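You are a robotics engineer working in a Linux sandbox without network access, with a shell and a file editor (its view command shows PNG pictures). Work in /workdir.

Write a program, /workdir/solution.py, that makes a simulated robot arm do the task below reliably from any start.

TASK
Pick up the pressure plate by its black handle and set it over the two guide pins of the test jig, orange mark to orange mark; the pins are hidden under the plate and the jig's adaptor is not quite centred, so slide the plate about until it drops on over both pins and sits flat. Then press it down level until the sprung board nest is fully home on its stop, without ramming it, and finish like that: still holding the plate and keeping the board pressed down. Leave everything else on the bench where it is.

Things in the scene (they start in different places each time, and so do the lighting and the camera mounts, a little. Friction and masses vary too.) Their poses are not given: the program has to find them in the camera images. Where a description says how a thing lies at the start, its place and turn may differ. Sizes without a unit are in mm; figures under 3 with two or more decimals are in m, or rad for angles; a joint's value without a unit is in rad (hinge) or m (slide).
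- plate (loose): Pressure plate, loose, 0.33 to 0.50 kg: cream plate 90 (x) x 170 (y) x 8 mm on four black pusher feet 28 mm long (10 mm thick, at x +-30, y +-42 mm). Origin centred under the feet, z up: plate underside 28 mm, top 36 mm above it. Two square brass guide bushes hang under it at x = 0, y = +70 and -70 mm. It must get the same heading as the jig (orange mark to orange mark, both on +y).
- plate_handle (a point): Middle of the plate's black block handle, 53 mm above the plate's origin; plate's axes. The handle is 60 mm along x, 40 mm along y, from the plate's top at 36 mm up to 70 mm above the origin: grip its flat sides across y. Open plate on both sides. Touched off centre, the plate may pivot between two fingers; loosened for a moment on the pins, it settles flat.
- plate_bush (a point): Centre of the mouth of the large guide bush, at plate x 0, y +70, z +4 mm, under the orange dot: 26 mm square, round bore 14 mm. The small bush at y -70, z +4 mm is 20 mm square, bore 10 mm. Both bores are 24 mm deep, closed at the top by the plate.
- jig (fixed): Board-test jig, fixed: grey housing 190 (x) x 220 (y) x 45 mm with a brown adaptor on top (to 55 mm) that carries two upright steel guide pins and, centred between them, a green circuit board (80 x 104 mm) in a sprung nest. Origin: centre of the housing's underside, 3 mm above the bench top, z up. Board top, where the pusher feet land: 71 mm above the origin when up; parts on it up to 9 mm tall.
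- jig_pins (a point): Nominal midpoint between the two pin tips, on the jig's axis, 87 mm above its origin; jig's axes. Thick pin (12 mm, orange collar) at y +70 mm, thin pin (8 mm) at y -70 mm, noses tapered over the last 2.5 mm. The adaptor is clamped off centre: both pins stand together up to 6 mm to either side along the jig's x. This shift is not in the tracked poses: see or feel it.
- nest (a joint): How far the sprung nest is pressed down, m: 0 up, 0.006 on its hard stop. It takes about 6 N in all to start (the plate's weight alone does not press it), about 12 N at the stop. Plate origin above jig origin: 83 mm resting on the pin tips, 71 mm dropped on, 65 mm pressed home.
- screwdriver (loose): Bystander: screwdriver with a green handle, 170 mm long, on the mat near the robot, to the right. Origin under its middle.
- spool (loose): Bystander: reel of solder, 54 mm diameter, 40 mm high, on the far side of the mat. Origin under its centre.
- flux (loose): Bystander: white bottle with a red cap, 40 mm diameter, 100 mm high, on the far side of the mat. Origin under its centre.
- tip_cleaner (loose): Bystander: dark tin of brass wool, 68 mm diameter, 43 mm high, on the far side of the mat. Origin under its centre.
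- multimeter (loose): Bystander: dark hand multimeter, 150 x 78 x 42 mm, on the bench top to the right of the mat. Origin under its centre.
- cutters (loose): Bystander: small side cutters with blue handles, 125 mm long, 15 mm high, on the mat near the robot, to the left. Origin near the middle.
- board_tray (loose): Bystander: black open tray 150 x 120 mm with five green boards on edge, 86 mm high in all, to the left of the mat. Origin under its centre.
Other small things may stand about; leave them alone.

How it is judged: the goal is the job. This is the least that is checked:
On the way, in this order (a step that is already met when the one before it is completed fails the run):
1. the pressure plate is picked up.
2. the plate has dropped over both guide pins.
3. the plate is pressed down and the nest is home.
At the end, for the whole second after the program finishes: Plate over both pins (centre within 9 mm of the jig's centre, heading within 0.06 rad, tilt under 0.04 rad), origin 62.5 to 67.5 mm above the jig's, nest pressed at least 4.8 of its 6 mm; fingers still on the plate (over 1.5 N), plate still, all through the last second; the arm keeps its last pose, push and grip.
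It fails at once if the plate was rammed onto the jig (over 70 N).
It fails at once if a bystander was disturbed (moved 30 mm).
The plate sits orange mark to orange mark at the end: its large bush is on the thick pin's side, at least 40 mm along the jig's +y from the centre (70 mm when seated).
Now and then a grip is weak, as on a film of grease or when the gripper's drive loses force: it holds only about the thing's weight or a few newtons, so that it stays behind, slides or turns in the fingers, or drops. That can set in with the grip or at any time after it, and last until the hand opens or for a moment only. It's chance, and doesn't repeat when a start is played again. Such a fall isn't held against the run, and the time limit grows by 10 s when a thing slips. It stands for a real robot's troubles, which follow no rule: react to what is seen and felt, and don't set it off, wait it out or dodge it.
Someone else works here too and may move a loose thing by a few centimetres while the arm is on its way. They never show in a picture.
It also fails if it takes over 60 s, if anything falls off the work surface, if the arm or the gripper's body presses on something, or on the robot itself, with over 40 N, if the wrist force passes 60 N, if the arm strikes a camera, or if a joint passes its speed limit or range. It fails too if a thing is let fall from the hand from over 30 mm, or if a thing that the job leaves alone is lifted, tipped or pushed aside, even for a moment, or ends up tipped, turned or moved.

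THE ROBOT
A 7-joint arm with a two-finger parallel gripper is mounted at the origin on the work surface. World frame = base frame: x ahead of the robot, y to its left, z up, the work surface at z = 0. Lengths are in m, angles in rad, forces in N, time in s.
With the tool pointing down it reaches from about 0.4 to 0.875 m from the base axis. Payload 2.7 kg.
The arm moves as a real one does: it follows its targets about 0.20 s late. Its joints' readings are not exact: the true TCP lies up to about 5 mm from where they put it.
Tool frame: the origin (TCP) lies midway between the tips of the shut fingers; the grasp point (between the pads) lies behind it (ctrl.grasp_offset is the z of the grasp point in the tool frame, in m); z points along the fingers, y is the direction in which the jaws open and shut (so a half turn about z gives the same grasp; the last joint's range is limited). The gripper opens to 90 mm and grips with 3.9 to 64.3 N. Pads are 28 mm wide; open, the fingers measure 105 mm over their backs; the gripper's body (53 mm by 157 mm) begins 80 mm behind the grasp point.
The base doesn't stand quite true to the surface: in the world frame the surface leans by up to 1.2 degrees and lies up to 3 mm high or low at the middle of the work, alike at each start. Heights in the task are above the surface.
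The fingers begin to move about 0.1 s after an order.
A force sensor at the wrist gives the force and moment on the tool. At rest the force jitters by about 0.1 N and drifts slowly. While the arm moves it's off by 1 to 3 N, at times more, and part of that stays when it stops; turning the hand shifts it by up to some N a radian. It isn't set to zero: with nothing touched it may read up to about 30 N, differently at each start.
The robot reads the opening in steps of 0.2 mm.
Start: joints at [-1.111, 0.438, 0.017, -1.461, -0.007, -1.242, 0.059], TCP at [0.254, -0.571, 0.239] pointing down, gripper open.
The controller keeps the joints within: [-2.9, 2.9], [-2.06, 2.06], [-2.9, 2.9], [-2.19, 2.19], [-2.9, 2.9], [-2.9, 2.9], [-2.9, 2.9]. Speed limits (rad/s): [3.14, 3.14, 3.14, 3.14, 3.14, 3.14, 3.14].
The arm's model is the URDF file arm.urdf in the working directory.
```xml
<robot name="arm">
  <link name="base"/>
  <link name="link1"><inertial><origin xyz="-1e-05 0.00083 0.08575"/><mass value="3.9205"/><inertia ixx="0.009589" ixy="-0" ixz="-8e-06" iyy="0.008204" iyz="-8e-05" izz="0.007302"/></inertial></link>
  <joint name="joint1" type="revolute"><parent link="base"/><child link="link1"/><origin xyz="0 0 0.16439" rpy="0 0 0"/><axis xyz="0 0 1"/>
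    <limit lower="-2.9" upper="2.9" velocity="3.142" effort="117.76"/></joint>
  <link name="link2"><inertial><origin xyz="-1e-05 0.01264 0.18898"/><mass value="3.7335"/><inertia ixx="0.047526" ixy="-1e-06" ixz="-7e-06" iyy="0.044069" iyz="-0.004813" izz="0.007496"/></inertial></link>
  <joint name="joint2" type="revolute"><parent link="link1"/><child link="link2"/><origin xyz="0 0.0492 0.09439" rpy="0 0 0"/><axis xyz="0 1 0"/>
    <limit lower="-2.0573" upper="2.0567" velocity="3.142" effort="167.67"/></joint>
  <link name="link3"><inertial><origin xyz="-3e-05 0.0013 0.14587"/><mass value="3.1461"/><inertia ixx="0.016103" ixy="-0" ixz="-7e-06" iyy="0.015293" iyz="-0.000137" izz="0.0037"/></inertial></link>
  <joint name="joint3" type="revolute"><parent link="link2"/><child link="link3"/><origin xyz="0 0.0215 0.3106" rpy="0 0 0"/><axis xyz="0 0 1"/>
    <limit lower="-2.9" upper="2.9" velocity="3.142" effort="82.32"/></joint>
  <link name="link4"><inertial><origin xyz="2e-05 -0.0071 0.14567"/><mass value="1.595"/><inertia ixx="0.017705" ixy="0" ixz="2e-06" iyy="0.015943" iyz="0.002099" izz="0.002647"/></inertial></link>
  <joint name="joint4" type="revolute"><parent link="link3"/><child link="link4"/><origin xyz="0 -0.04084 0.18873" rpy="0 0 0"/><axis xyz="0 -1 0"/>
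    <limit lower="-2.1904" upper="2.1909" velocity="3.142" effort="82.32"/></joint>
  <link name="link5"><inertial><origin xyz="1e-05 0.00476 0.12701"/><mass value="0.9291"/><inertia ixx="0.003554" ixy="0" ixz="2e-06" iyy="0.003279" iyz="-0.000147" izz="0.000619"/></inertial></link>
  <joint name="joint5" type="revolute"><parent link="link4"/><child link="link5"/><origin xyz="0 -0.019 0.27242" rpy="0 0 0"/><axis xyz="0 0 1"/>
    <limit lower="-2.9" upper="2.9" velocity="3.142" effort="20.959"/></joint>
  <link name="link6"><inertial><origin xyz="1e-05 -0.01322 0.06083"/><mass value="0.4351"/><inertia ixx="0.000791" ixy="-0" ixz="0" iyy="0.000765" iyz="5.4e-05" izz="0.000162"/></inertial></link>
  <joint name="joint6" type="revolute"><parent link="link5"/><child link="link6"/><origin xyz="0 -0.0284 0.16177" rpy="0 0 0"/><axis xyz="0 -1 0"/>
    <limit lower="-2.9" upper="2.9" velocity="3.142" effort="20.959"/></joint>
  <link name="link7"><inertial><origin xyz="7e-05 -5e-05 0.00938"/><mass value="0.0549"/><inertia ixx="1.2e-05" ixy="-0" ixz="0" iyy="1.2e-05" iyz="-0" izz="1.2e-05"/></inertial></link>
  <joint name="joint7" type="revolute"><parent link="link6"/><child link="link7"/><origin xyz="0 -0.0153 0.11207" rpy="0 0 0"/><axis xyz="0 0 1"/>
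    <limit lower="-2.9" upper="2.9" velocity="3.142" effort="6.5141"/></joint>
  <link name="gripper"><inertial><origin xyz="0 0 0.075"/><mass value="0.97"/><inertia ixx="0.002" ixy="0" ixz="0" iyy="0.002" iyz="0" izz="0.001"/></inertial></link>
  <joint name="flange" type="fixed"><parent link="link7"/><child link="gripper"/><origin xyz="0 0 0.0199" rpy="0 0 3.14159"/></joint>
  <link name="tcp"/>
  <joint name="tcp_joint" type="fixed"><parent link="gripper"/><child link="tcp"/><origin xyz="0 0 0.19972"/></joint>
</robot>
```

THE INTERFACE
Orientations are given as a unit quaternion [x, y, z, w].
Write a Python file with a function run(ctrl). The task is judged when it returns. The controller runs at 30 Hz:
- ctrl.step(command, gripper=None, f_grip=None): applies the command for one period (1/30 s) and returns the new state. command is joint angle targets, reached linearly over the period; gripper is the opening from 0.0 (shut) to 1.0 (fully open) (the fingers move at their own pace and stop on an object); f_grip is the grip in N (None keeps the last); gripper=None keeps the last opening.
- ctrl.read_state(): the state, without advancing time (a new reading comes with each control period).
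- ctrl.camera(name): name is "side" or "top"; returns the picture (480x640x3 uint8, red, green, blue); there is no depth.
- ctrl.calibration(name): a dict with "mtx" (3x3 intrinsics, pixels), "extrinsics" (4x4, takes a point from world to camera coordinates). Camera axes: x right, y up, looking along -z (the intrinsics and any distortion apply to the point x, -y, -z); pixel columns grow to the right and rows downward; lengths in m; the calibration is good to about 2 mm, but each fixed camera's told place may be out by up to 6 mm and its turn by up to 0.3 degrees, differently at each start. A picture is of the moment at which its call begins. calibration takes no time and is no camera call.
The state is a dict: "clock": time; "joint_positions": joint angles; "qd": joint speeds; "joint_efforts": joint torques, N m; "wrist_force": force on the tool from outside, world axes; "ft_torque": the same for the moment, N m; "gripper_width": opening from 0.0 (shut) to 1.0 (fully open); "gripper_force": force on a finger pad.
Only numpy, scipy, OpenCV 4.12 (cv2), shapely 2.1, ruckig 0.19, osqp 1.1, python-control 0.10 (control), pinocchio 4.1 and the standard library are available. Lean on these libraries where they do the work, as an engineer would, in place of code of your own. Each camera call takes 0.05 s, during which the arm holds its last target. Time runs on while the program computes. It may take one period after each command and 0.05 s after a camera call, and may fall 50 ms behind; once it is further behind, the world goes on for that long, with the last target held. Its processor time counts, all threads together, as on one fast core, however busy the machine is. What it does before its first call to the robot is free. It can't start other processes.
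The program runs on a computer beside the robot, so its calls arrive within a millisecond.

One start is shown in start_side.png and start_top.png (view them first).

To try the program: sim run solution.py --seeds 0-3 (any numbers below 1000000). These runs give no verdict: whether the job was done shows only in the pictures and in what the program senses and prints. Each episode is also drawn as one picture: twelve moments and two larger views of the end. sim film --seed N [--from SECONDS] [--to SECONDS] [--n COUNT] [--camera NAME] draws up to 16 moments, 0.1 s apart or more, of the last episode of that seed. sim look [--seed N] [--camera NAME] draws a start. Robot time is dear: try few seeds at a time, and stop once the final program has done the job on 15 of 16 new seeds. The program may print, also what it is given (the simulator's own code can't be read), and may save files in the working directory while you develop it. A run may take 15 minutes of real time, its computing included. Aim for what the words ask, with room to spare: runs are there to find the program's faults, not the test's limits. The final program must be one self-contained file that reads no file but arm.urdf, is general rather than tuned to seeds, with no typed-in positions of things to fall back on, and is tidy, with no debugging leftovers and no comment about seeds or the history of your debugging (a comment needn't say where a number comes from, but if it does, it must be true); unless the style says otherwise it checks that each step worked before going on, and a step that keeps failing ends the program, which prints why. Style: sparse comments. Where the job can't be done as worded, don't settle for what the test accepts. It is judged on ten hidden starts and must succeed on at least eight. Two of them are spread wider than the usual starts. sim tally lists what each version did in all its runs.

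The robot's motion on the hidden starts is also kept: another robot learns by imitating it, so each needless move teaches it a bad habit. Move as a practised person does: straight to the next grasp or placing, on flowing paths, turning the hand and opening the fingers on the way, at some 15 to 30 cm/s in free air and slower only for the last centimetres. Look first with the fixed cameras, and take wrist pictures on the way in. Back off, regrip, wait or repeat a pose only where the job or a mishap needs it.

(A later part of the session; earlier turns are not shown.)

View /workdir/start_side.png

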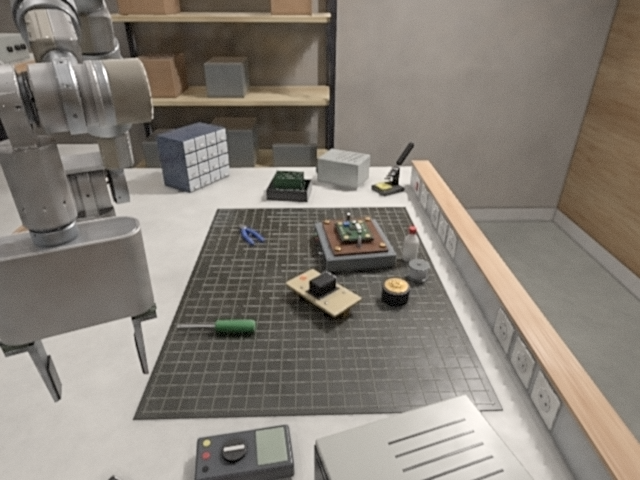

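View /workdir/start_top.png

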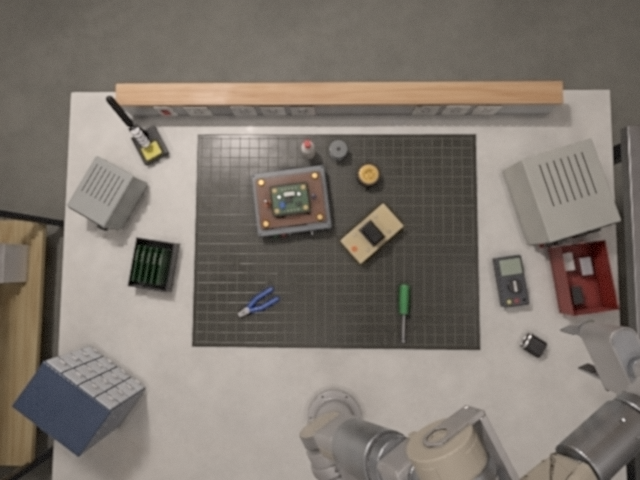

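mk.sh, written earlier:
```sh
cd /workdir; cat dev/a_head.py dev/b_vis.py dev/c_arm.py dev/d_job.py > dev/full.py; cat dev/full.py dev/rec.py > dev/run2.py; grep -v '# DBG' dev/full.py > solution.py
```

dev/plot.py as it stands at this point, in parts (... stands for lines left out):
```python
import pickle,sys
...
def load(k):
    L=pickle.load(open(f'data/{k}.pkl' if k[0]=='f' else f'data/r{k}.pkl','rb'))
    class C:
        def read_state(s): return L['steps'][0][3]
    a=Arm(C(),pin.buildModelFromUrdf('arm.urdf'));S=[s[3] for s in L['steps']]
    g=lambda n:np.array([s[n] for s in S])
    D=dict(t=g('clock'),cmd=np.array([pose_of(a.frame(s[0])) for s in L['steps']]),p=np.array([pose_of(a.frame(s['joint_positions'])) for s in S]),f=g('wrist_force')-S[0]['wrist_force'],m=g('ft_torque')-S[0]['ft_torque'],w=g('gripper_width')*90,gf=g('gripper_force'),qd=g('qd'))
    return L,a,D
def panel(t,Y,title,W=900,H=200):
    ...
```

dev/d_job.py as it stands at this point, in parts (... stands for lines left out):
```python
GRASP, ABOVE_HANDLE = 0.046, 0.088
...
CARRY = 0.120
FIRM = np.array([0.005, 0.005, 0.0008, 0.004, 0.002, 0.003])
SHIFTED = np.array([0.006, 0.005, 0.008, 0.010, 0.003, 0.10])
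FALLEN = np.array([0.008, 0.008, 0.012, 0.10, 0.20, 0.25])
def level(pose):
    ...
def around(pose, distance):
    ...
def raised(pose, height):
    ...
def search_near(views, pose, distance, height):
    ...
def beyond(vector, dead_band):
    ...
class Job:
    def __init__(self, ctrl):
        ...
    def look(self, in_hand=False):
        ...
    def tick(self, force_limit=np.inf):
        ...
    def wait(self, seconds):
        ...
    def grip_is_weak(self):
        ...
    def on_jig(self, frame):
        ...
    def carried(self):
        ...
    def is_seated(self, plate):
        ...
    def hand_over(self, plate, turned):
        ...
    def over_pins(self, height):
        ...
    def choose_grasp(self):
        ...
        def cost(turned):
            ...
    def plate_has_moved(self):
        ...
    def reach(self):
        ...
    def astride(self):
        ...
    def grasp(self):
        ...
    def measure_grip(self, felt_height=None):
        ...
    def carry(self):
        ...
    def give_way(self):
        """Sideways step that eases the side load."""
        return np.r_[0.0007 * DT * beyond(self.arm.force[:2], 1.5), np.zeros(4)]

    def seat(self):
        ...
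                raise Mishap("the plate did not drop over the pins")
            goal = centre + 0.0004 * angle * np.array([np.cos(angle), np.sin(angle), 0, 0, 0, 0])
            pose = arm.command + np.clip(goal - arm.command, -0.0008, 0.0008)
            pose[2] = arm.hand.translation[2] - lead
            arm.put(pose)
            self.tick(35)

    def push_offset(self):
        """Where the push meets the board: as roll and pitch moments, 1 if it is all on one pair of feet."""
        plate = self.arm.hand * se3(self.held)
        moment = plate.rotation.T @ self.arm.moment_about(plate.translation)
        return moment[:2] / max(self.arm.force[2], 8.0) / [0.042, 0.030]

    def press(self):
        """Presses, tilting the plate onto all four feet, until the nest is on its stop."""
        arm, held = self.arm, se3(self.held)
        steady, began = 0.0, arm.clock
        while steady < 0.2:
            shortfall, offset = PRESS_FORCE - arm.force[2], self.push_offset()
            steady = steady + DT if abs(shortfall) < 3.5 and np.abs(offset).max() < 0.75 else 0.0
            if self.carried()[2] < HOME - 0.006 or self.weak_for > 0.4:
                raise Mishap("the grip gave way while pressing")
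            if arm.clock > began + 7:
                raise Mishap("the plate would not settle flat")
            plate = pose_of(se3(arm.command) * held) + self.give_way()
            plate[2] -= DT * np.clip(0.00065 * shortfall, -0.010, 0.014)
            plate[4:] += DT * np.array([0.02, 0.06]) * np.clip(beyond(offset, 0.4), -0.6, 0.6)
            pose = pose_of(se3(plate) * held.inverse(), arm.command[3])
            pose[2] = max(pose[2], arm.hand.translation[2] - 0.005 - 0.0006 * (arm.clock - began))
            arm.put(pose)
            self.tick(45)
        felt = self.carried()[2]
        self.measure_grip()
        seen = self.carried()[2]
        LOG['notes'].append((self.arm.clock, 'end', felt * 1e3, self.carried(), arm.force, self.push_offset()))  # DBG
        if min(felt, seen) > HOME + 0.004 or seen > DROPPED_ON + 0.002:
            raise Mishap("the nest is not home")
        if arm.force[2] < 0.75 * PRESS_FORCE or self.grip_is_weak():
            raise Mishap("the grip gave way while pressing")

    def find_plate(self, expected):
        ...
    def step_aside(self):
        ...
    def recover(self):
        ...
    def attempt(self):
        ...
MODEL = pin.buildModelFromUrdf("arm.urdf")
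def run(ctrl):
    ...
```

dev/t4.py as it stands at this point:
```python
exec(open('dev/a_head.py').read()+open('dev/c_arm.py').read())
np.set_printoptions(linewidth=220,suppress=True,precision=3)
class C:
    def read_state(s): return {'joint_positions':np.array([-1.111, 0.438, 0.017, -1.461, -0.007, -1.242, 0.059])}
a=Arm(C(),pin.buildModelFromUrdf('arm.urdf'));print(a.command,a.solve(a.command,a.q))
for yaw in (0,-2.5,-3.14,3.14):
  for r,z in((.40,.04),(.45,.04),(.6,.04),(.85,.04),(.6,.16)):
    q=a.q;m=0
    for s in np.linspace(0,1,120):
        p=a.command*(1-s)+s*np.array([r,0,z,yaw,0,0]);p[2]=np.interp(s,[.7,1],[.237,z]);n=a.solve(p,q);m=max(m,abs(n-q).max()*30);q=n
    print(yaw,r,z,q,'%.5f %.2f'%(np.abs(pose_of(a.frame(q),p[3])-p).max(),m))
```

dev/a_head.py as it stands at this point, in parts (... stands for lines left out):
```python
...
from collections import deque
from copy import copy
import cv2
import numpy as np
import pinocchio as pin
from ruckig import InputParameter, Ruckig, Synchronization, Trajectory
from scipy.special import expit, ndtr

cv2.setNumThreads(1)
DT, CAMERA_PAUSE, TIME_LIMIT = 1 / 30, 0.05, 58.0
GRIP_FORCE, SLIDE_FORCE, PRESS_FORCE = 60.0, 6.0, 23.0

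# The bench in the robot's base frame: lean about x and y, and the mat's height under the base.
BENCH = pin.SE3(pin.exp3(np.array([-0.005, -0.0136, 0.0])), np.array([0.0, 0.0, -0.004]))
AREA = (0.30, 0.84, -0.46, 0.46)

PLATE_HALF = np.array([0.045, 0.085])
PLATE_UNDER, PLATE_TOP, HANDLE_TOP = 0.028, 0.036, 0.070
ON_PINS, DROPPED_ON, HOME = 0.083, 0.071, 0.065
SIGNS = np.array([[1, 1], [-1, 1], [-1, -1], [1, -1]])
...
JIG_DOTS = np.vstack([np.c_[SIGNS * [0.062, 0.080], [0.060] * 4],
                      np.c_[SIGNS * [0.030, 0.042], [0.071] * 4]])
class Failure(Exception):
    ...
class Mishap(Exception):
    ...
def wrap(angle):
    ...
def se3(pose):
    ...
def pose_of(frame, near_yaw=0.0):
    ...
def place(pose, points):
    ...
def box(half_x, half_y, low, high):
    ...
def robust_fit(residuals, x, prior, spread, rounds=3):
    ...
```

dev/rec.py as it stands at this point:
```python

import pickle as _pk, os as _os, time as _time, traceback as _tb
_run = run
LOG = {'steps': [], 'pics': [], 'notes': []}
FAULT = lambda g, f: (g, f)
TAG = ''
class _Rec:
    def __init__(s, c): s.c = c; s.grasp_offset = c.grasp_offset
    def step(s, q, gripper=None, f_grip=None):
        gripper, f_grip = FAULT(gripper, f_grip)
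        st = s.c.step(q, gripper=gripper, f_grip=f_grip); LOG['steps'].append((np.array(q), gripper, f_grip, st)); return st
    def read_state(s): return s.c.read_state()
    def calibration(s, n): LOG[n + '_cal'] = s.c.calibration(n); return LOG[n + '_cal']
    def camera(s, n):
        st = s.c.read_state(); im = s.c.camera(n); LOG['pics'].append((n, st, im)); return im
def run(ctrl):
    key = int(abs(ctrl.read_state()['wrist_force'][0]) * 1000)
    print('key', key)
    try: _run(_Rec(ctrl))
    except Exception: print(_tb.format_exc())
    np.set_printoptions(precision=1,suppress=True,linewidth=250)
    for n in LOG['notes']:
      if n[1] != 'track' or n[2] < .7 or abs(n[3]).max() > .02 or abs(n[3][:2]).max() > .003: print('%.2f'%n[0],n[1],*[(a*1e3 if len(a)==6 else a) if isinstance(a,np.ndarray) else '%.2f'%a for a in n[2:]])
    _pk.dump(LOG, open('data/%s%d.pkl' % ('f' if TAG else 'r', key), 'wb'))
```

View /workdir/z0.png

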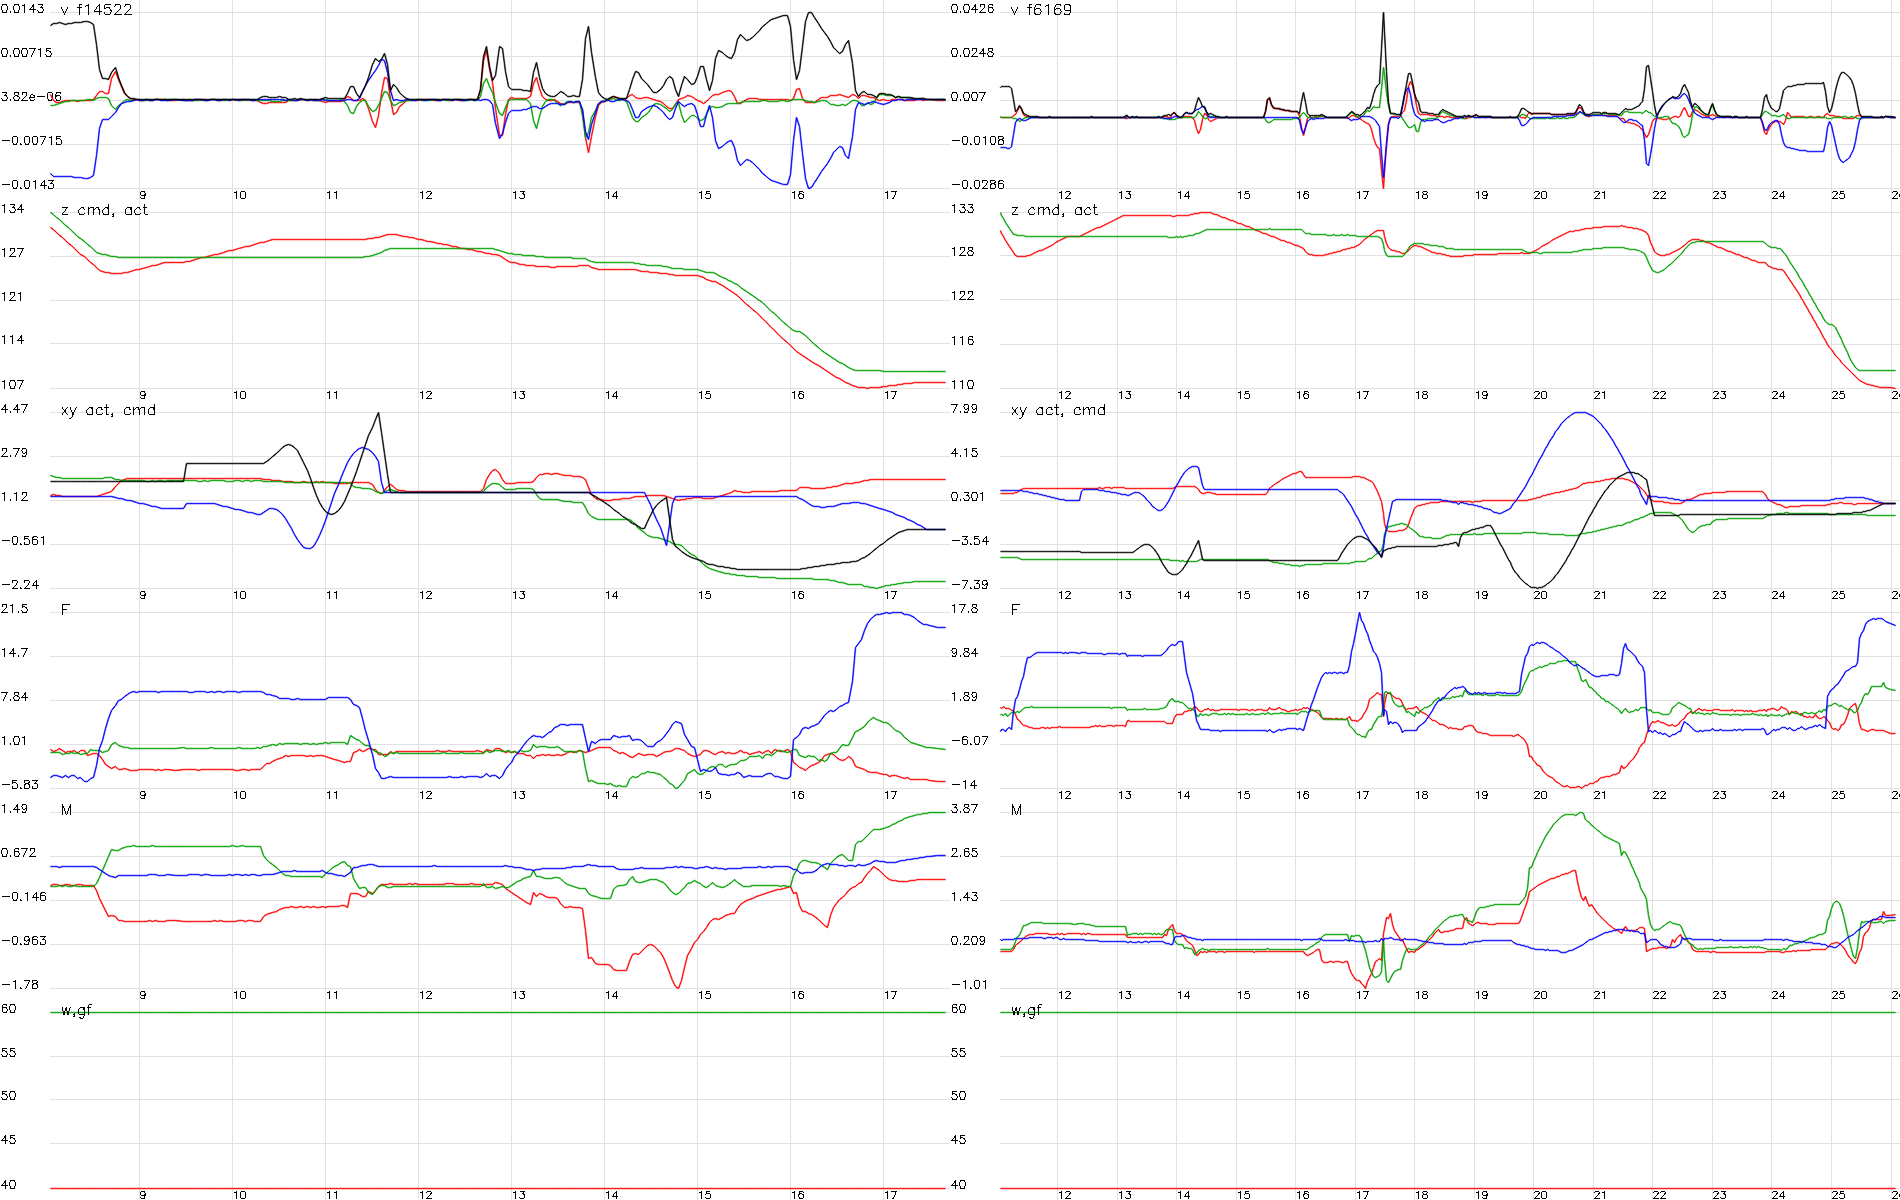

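```bash
cd /workdir; cat > dev/t10.py <<'E'
import pickle,sys,numpy as np,matplotlib;matplotlib.use('Agg');import matplotlib.pyplot as plt
fig,ax=plt.subplots(7,2,figsize=(20,13))
for c,arg in enumerate(sys.argv[1:]):
    k,a,b=arg.split(':');L=pickle.load(open(f'data/{k}.pkl','rb'));S=[s for s in L['steps'] if float(a)<s[3]['clock']<float(b)]
    t=[s[3]['clock'] for s in S];C=np.array([s[0] for s in S]);Q=np.array([s[3]['joint_positions'] for s in S]);E=np.array([s[3]['joint_efforts'] for s in S])
    for j in range(7):
        ax[j,c].plot(t,(C[:,j]-Q[-1,j])*1e3,'r',t,(Q[:,j]-Q[-1,j])*1e3,'g');ax[j,c].grid();ax[j,c].twinx().plot(t,E[:,j],'b',lw=.5)
plt.tight_layout();plt.savefig('z0.png')
E
python dev/t10.py f14522:8.3:15.2 f6169:11:24
```

View /workdir/z0.png

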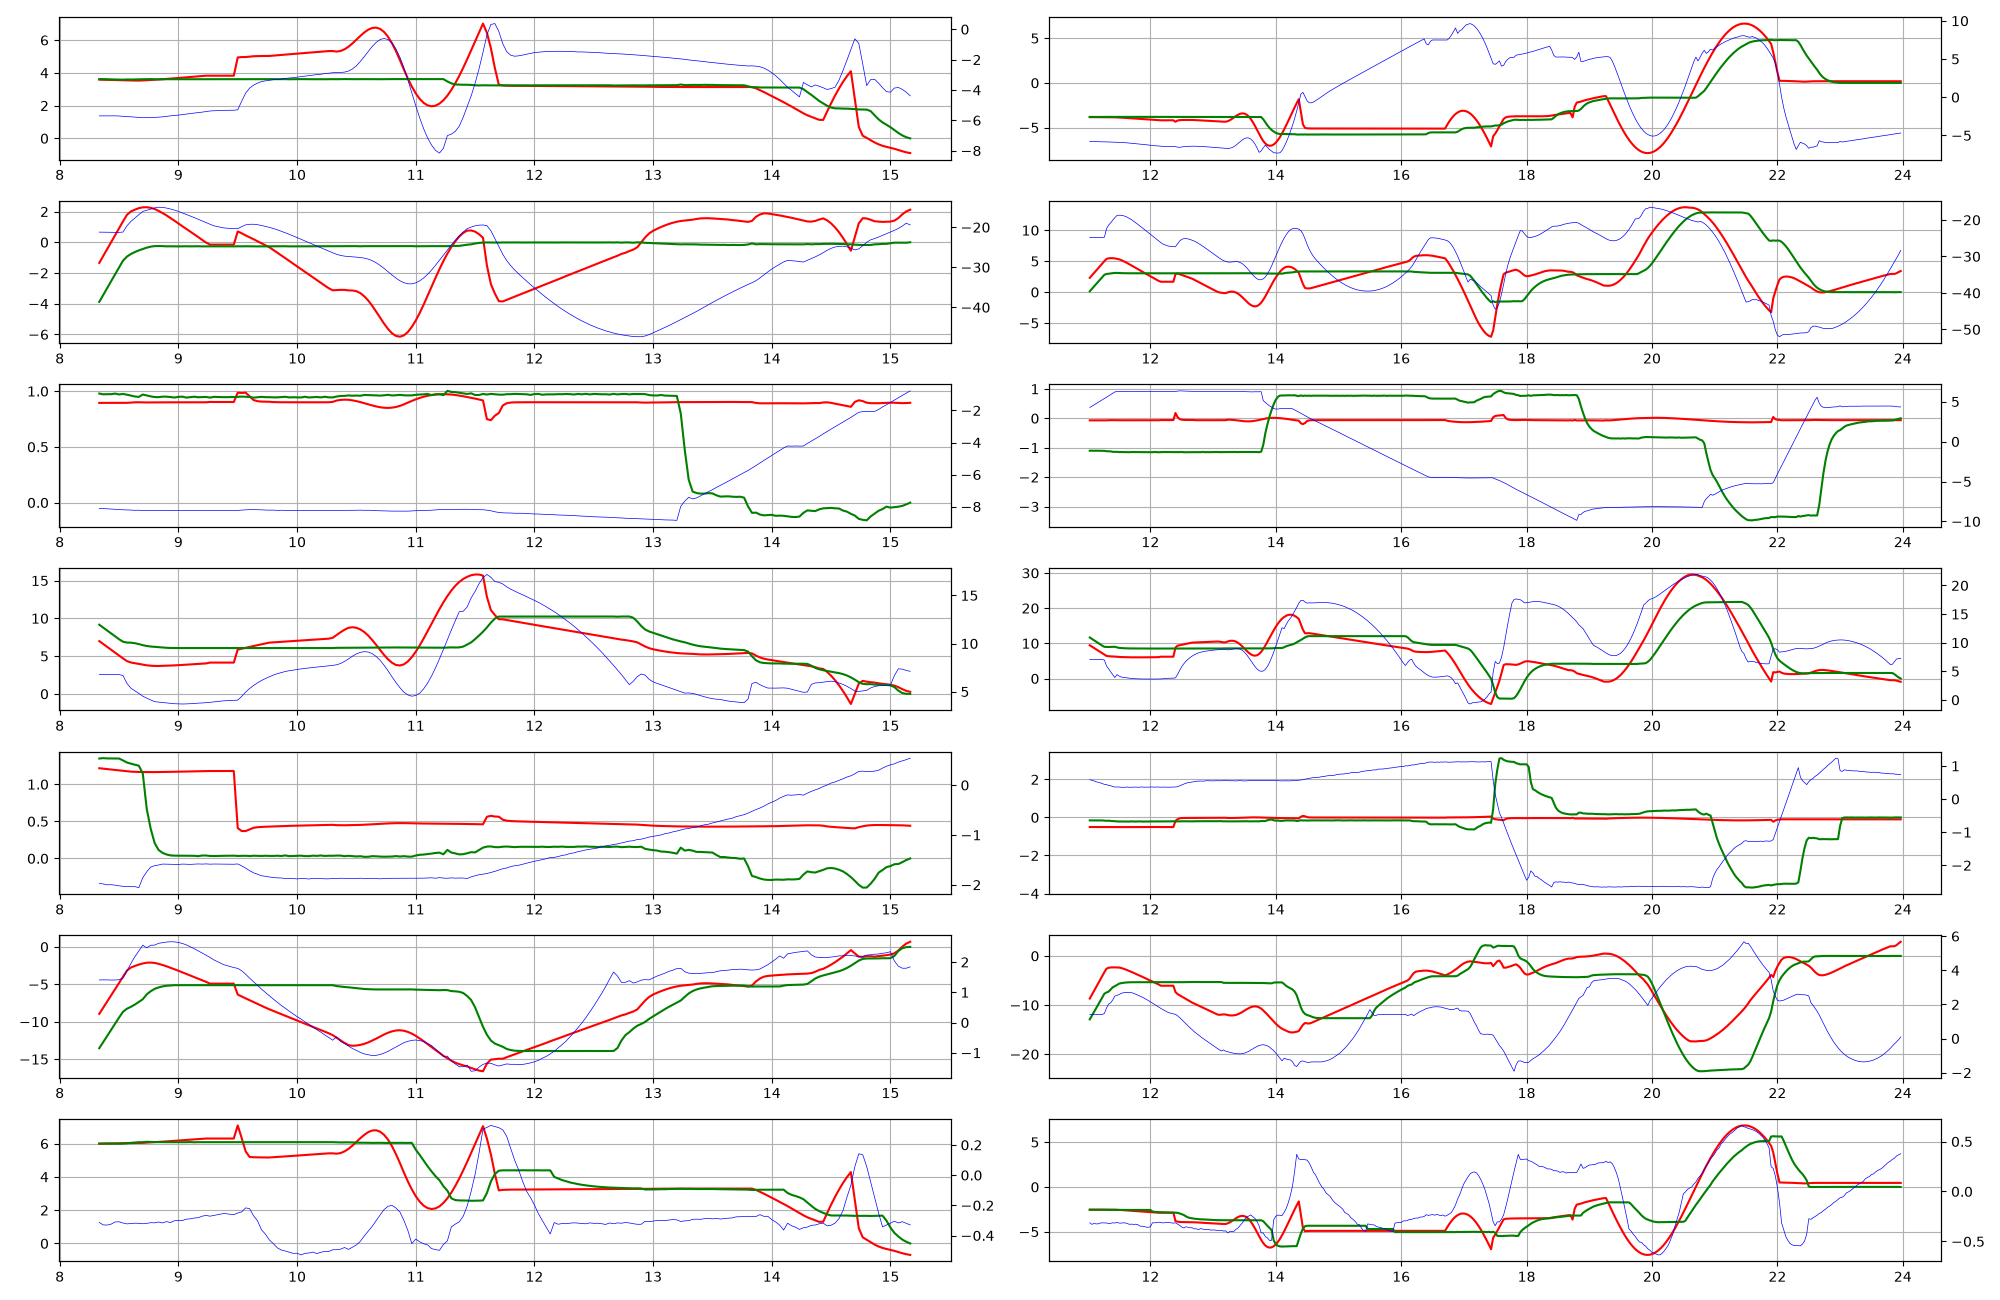

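```bash
cd /workdir; python - <<'E'
s=open('dev/d_job.py').read()
i=s.index("    def seat");j=s.index("    def push_offset")
s=s[:i]+'''    def lean_on(self, pose):
        """One step with the target just below the hand: a slow descent in the air, a light push on contact."""
        arm = self.arm
        pose = arm.command + np.clip(pose - arm.command, -0.0015, 0.0015)
        pose[2] = arm.hand.translation[2] - 0.0028
        arm.put(pose)
        self.tick(40)

    def sink(self, pose):
        """Lowers the plate, letting the pins' noses steer it; False if it comes to rest on them."""
        arm = self.arm
        lowest, since = np.inf, arm.clock
        while (height := self.carried()[2]) > ON_PINS - 0.006:
            if 'entry' not in LOG and height < ON_PINS + .0005: LOG['entry'] = 1; LOG['notes'].append((arm.clock, 'entry', self.carried(), arm.force))  # DBG
            if height < lowest - 0.0005:
                lowest, since = height, arm.clock
            if arm.clock > since + (0.7 if arm.force[2] > 3 else 3.0):
                LOG['notes'].append((arm.clock, 'rest', self.carried(), arm.force))  # DBG
                return False
            pose = pose + self.give_way()
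            self.lean_on(pose)
        return True

    def slide(self, centre):
        """Slides the plate on the pin tips, in circles wider than the joints' friction play, until it dips."""
        rest = self.carried()[2]
        for t in np.arange(0, 6.5, DT):
            radius = min(0.01 * t, 0.0035 + 0.0013 * t)
            self.lean_on(centre + radius * np.array([np.cos(2.6 * t), np.sin(2.6 * t), 0, 0, 0, 0]))
            if self.carried()[2] < rest - 0.0012:
                centre[:2] = self.arm.hand.translation[:2]
                LOG['notes'].append((self.arm.clock, 'dip', self.carried(), self.arm.force))  # DBG
                return centre
        raise Mishap("the plate did not drop over the pins")

    def seat(self):
        self.arm.tare()
        pose = self.over_pins(ON_PINS)
        for tries in range(4):
            if self.sink(pose):
                return
            if tries == 0 and self.carried()[2] > ON_PINS - 0.003:
                self.measure_grip(felt_height=ON_PINS)
                pose = self.over_pins(ON_PINS)
            pose = self.slide(pose)
        raise Mishap("the plate hangs on the pins")

'''+s[j:]
s=s.replace("0.0007 * DT * beyond(self.arm.force[:2], 1.5)","0.0010 * DT * beyond(self.arm.force[:2], 1.5)")
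open('dev/d_job.py','w').write(s)
s=open('dev/a_head.py').read()
s=s.replace("GRIP_FORCE, SLIDE_FORCE, PRESS_FORCE = 60.0, 6.0, 23.0","GRIP_FORCE, PRESS_FORCE = 60.0, 23.0")
open('dev/a_head.py','w').write(s)
E
sh dev/mk.sh; sed -i 's/0.0045/0.0052/' dev/fA.py; cat dev/run2.py dev/fA.py > dev/runA.py; sim run dev/runA.py --seeds 17-20 | cut -c1-220 | grep -v -e ' grip 0' -e drawn
```

```text
seed 17: ran (16.13 s)
  peaks (forces smoothed over 0.04 s; joint_speed as a share of its limit): {'wrist_N': 28.73, 'joint_speed': 0.33}
  printed:
    key 14522
    bias 0.05480964508365442 0.9984968216302963
    Done: the plate is over both pins and held home with 23 N.
    7.07    -> 0.95 [ -9.5   8.7 -45.5  -1.   -0.5   0.1] [-11.4   7.1 116.6  -0.9  -1.4   4.1]
    7.60    -> 0.86 [ -9.4   8.9 -45.8  -2.4  -0.3   0.4] [-2.   4.  98.6  1.3  0.3 -0.4]
    8.47 entry [-0.   0.1 83.4 -0.1  0.2  0.1] [-0.5 -0.3 -0.3]
    9.47 rest [ 1.   0.  81.2  0.8  0.  -2.9] [-3.6  0.9 20.8]
    9.67    -> 0.86 [ -9.1   8.4 -44.1  -4.6   0.3   0.3] [ 1.2 -0.5 82.8 -1.4  0.7 -3.2]
    11.53 dip [ 2.3 -3.8 81.5  1.9  0.6 -8.8] [-2.3  0.3 11.8]
    14.83    -> 0.86 [ -9.2   8.7 -45.2  -3.4  -0.3   0.4] [ 1.8 -5.2 64.  -3.5 -8.2 -6. ]
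    14.83 end 65.11 [ 1.8 -5.2 64.  -3.5 -8.2 -6. ] [-3.  -1.4 23.4] [0.2 0. ]
seed 18: ran (21.27 s)
  peaks (forces smoothed over 0.04 s; joint_speed as a share of its limit): {'wrist_N': 36.1, 'joint_speed': 0.42}; upsets: ['plate was moved 35 mm at 3.5 s']
  printed:
    key 6169
    bias 0.48759334839548724 -0.8730708600110744
    Done: the plate is over both pins and held home with 24 N.
    3.18 track 0.66 [-0.1 -0.1  0.1  0.3  0.5  0.1] [  534.2    43.5   235.5 -1680.5     5.1     9.7]
    3.55 track 0.83 [30.8 17.   0.   0.7  0.5 -0.1] [  569.1   124.8   193.6 -1747.6    -1.      7. ]
    8.53    -> 0.97 [  2.8   4.9 -47.5  -0.3   0.1  -0.8] [  0.7   7.2 116.5   0.4  -1.3   1.4]
    9.00    -> 0.97 [  3.    5.  -47.5  -2.   -0.1  -0.7] [ 1.2  0.8 99.4 -2.3 -0.6 -0.6]
    9.90 entry [-0.1 -0.7 83.4 -0.6 -0.8 -0. ] [-0.1 -0.   0.6]
    10.63 rest [ 1.  -0.6 83.  -0.5 -0.7 -3.1] [-3.1  1.4 17.3]
    10.83    -> 0.97 [  2.8   5.1 -47.8  -1.9  -0.3  -0.9] [ 0.8 -0.6 82.6 -0.3 -0.9 -3.5]
    16.80 dip [-4.5  4.2 79.2 -4.3  2.4 -7.4] [ 2.9 -2.9  0.3]
    19.97    -> 0.97 [  2.8   5.  -47.3  -3.2   0.1  -0.9] [-2.8  2.5 65.3  0.5 -2.7 -0.2]
    19.97 end 64.82 [-2.8  2.5 65.3  0.5 -2.7 -0.2] [-0.1 -0.8 24.3] [0.4 0.7]
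seed 19: ran (17.7 s)
  peaks (forces smoothed over 0.04 s; joint_speed as a share of its limit): {'wrist_N': 38.59, 'joint_speed': 0.31}
  printed:
    key 4658
    bias -0.9673748303354209 -0.2533494377998807
    Done: the plate is over both pins and held home with 18 N.
    8.63    -> 0.73 [  4.6   5.5 -47.2  -1.7  -1.    0.3] [  5.6   5.2 117.3  -2.6  -3.5  -6.1]
    9.13    -> 0.73 [  4.9   4.5 -46.7   0.6  -0.9   0.2] [ 0.7 -0.4 98.4  1.4 -0.3  0. ]
    10.33 entry [ 0.7 -1.3 83.5 -1.9 -0.8 -2.4] [-3.7  1.6 22. ]
    11.13 rest [ 0.9 -1.3 83.1 -1.9 -1.4 -4.2] [-3.7  2.4 33.8]
    11.33    -> 0.77 [  4.9   4.7 -47.3  -2.1  -0.9   0.3] [ 0.9 -1.2 82.4 -4.5 -1.4 -4.2]
    11.87 dip [ 3.   0.3 81.  -3.4 -1.9 -6.5] [4.6 1.4 5.5]
    16.40    -> 0.74 [  5.    4.6 -46.8  -2.7  -0.9   0.7] [ 5.2  0.7 65.9  3.3 -1.3  3.5]
    16.40 end 65.31 [ 5.2  0.7 65.9  3.3 -1.3  3.5] [ 2.6 -0.8 18. ] [0.3 0.5]
seed 20: ran (15.13 s)
  peaks (forces smoothed over 0.04 s; joint_speed as a share of its limit): {'wrist_N': 36.36, 'joint_speed': 0.25}; upsets: ['plate was moved 26 mm at 3.3 s']
  printed:
    key 12321
    bias -0.9931102243807952 -0.11718396746281731
    Done: the plate is over both pins and held home with 23 N.
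    3.32 track 0.44 [-0.2  0.1 -0.1 -5.3 -0.   0.3] [ 471.4  101.1  235.  1435.9   -6.2   -6.7]
    3.68 track 0.96 [-21.3  14.4   0.3  -4.2  -0.2   0.1] [ 497.   184.8  193.2 1758.8   -1.6   -5.1]
    8.57    -> 0.82 [  2.   -0.  -47.3  -3.6   0.4  -0.1] [  4.8  -2.9 117.5  -4.7  -3.2  -7.2]
    9.07    -> 0.84 [  2.2  -0.2 -47.   -5.4  -0.3   0.5] [ 0.4 -0.4 98.2 -3.3 -1.   0.5]
    9.93 entry [ 0.2 -0.1 83.5 -0.2 -0.1 -0.4] [-1.   0.6  6.1]
    13.83    -> 0.84 [  1.9   0.2 -47.5  -3.1   0.3   0.2] [ 5.   1.4 64.7 -3.9 -6.5 -4.8]
    13.83 end 65.16 [ 5.   1.4 64.7 -3.9 -6.5 -4.8] [ 0.5 -0.3 23.4] [-0.1  0.3]
4 run
```

```bash
cd /workdir; python - <<'E'
s=open('dev/d_job.py').read()
s=s.replace("pose[2] = arm.hand.translation[2] - 0.0028\n","pose[2] = arm.hand.translation[2] - np.interp(arm.force[2], [2, 14, 30], [0.0028, 0.0016, 0.0])\n")
s=s.replace('''            shortfall, offset = PRESS_FORCE - arm.force[2], self.push_offset()
            steady = steady + DT if abs(shortfall) < 3.5 and np.abs(offset).max() < 0.75 else 0.0
''','''            push, offset = arm.force[2], self.push_offset()
            shortfall = np.clip(push, PRESS_FORCE, PRESS_FORCE + 9) - push
            steady = steady + DT if abs(shortfall) < 3 and np.abs(offset).max() < 0.75 else 0.0
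''')
open('dev/d_job.py','w').write(s)
s=open('dev/rec.py').read()
s=s.replace("    np.set_printoptions(prec","""    q = LOG['steps'][-1][0]; f0 = LOG['steps'][-1][3]['wrist_force'][2]
    print('hold dF', [round(float(ctrl.step(q)['wrist_force'][2] - f0), 1) for _ in range(33)][::8])
    np.set_printoptions(prec""")
open('dev/rec.py','w').write(s)
E
sh dev/mk.sh
cat > dev/fC.py <<'E'

TAG='C'
_init=Job.__init__; J=[]; N=[0]
def init(self,ctrl):
    key=int(abs(ctrl.read_state()['wrist_force'][0]) * 1000)
    _init(self,ctrl); J.append(self); J.append(DIST[key])
Job.__init__=init
def FAULT(g,f):
    if J and (N[0] or (J[0].held is not None and np.hypot(*J[0].carried()[:2])<J[1])) and N[0]<5:
        if not N[0]: print('drop at',J[0].arm.clock,J[0].carried().round(3))
        N[0]+=1; return .5,f
    return g,f
DIST={4459:.35,3688:.17,2726:.11,7139:.06,8646:.004,2569:.30}
E
cat dev/run2.py dev/fC.py > dev/runC.py; sim run dev/runC.py --seeds 10-14 | cut -c1-220 | grep -v -e ' grip 0'
```

```text
seed 10: ran (18.88 s, 0.12 s of it while the program computed)
  peaks (forces smoothed over 0.04 s; joint_speed as a share of its limit): {'wrist_N': 22.53, 'joint_speed': 0.46}
  printed:
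    key 3688
    drop at 6.0 [ 0.022 -0.168  0.121  0.414  0.006  0.001]
    6.4 s: the plate left the fingers.
    Done: the plate is over both pins and held home with 25 N.
    hold dF [0.1, -0.1, -0.1, 0.1, -0.1]
    7.02 find 0.96 [550.5  89.7  36.3 209.5 507.1  -3.3] 0.24
    12.38    -> 0.81 [ -3.7   6.9 -45.6  -2.7  -0.5   1.7] [ -3.9   2.2 119.1  -1.4   1.6  -0.9]
    12.95    -> 0.90 [ -3.6   7.6 -46.   -7.2  -1.2   3. ] [-0.8  2.7 97.8 -1.5 -1.   0.7]
    13.82 entry [ 0.1 -0.1 83.3  0.2 -0.2 -0.2] [-0.5 -0.3 -0.1]
    16.48    -> 0.97 [ -3.7   8.1 -45.3  -5.4  -0.6   4.4] [  1.    1.1  61.8   0.7 -10.4 -25.8]
    16.48 end 61.08 [  1.    1.1  61.8   0.7 -10.4 -25.8] [-3.8 -0.3 25.1] [-0.3  0.3]
seed 11: ran (19.93 s, 0.1 s of it while the program computed)
  peaks (forces smoothed over 0.04 s; joint_speed as a share of its limit): {'wrist_N': 37.33, 'joint_speed': 0.4}
  printed:
    key 8646
    drop at 7.7 [ 0.001 -0.004  0.122 -0.02  -0.    -0.002]
    8.4 s: the plate left the fingers.
    Done: the plate is over both pins and held home with 25 N.
    hold dF [-0.0, -0.0, 0.0, -0.1, -0.0]
    7.90    -> 0.90 [   8.4    0.9  -47.8 3141.5    0.1   -0.8] [ -5.3  -0.7 118.   -3.7   3.   -8. ]
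    8.37    -> 0.83 [  10.8    0.4  -74.1 3139.8    0.5 -237.7] [   1.4   -2.5   77.9   -0.8   -1.  -251.9]
    9.02 find 1.00 [ 540.7   93.    68.4 -480.9  169.3 -272.7] 0.05
    13.10    -> 0.89 [  -1.4   -0.5  -45.8 3139.2   -0.3   -0.6] [  0.9   1.1 116.6  -4.7   1.9  -2.4]
    13.63    -> 0.93 [  -1.4   -0.4  -45.8 3138.3   -0.2   -0.7] [ 0.4  0.1 98.5 -1.1  0.3 -0.4]
    14.50 entry [ 0.   0.  83.2  0.5  0.  -0. ] [ 0.1 -0.   0.1]
    17.53 grip 1.00 [  -1.6    0.1  -46.  3138.1    0.3   -1. ] 1.00 [ -1.4   0.    0.6  -8.5   0.9 -27.7]
    17.53    -> 1.00 [  -1.6    0.1  -46.  3138.1    0.3   -1. ] [  0.6  -0.3  63.    1.1 -13.7  -7.3]
    17.53 end 63.18 [  0.6  -0.3  63.    1.1 -13.7  -7.3] [-0.1 -1.9 24.8] [-0.3  0.3]
seed 12: ran (19.9 s)
  peaks (forces smoothed over 0.04 s; joint_speed as a share of its limit): {'wrist_N': 31.88, 'joint_speed': 0.18}
  printed:
    key 4459
    drop at 7.7667 [-0.045  0.347  0.121  0.245 -0.001  0.003]
    8.2 s: the plate left the fingers.
    Done: the plate is over both pins and held home with 33 N.
    hold dF [0.3, 1.0, 0.9, 0.9, 1.0]
    8.78 find 0.94 [582.5  63.7   0.1 -23.5  -0.4  -0.1] 0.12
    13.97    -> 0.98 [ -0.    7.3 -46.8  -0.8  -1.    0.3] [ -0.7   7.3 115.7  -0.4  -1.    2.6]
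    14.47    -> 0.98 [  0.    7.6 -47.   -1.2  -0.8   0.2] [ 0.6  2.1 98.4 -0.1  0.5 -0.5]
    15.33 entry [ 0.2  0.6 83.2  0.6  0.7 -0.1] [-0.1 -0.2 -0.2]
    17.50    -> 0.97 [  0.1   7.6 -46.8  -1.1  -0.6   0.2] [ 0.9  0.3 65.  -2.4 -2.1 -3.4]
    17.50 end 64.93 [ 0.9  0.3 65.  -2.4 -2.1 -3.4] [-5.5  6.1 32.8] [ 0.  -0.1]
seed 13: ran (20.67 s, 0.11 s of it while the program computed)
  peaks (forces smoothed over 0.04 s; joint_speed as a share of its limit): {'wrist_N': 32.62, 'joint_speed': 0.43}; upsets: ['plate was moved 32 mm at 1.8 s']
  printed:
    key 2726
    drop at 7.1 [-0.009 -0.106  0.123 -0.676  0.006  0.001]
    7.5 s: the plate left the fingers.
    Done: the plate is over both pins and held home with 28 N.
    hold dF [-0.0, -0.0, -0.1, -0.0, 0.1]
    1.88 track 0.51 [ 0.1  0.1  0.1 -1.1  0.2  0.1] [ 443.4 -285.6  234.2 -483.    -2.5    1.4]
    2.25 track 0.94 [-17.5 -26.7  -0.3  -0.3   0.2   0.6] [ 494.1 -208.9  196.5 -303.5   -0.3  -10.5]
    8.12 find 0.77 [554.2 196.4  60.1 -29.  314.3 -30. ] 0.12
    10.82 track 0.70 [-0.2  0.3 -0.   5.2  0.   0.1] [549.9 185.1 144.8 173.3 270.8 -19.5]
    14.24    -> 0.90 [ -5.4   6.1 -41.6  -8.6   0.2  92.3] [ -5.    4.6 121.8  -8.3   2.2  91. ]
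    14.91    -> 0.83 [ -4.9   6.1 -42.2  -7.8  -0.3  91.9] [-2.2  1.  91.9  0.6 -4.9 24. ]
    16.04 entry [ 0.4  0.7 83.3  0.6  1.4 -1.8] [-0.1  0.1  0.4]
    18.27    -> 0.91 [ -4.9   6.4 -41.5  -3.8  -0.6  91.8] [  1.5   0.4  66.8   3.1   8.2 -23.5]
    18.27 end 66.06 [  1.5   0.4  66.8   3.1   8.2 -23.5] [-0.4 -1.8 28.5] [0.2 0.3]
seed 14: ran (18.84 s, 0.11 s of it while the program computed)
  peaks (forces smoothed over 0.04 s; joint_speed as a share of its limit): {'wrist_N': 23.41, 'joint_speed': 0.17}
  printed:
    key 7139
    drop at 7.2333 [ 0.015  0.052  0.123  0.223 -0.004 -0.   ]
    7.6 s: the plate left the fingers.
    Done: the plate is over both pins and held home with 28 N.
    hold dF [-0.2, 0.0, -0.1, -0.1, -0.1]
    8.25 find 0.95 [ 600.2  -96.1   62.3  249.3 -154.9   -5.9] 0.12
    12.04    -> 0.97 [ -0.6   5.4 -46.7   3.9  -2.5   1.3] [ -0.5   6.  116.3   5.   -3.2   1. ]
    12.54    -> 0.94 [ -0.7   5.5 -46.7   4.4  -2.4   1.1] [ 0.7  0.9 99.1  1.7 -0.3 -0.8]
    13.41 entry [ 0.3  0.4 83.2  0.8  0.4 -0.2] [-0.5  0.2 -0.4]
    16.44    -> 0.89 [ -1.5   5.7 -46.9   0.1  -1.7   2.7] [  0.4   0.5  63.8  -4.8  13.2 -17.4]
    16.44 end 64.00 [  0.4   0.5  63.8  -4.8  13.2 -17.4] [ 1.   1.2 27.8] [0.8 0.3]
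seed 10 drawn, picture: /workdir/pics/film_41_10.png
seed 11 drawn, picture: /workdir/pics/film_41_11.png
seed 12 drawn, picture: /workdir/pics/film_41_12.png
seed 13 drawn, picture: /workdir/pics/film_41_13.png
seed 14 drawn, picture: /workdir/pics/film_41_14.png
5 run
```

View /workdir/pics/film_41_10.png

```bash
cd /workdir; python dev/plot.py f8646:7:19 f2726:7:20
```

View /workdir/z0.png

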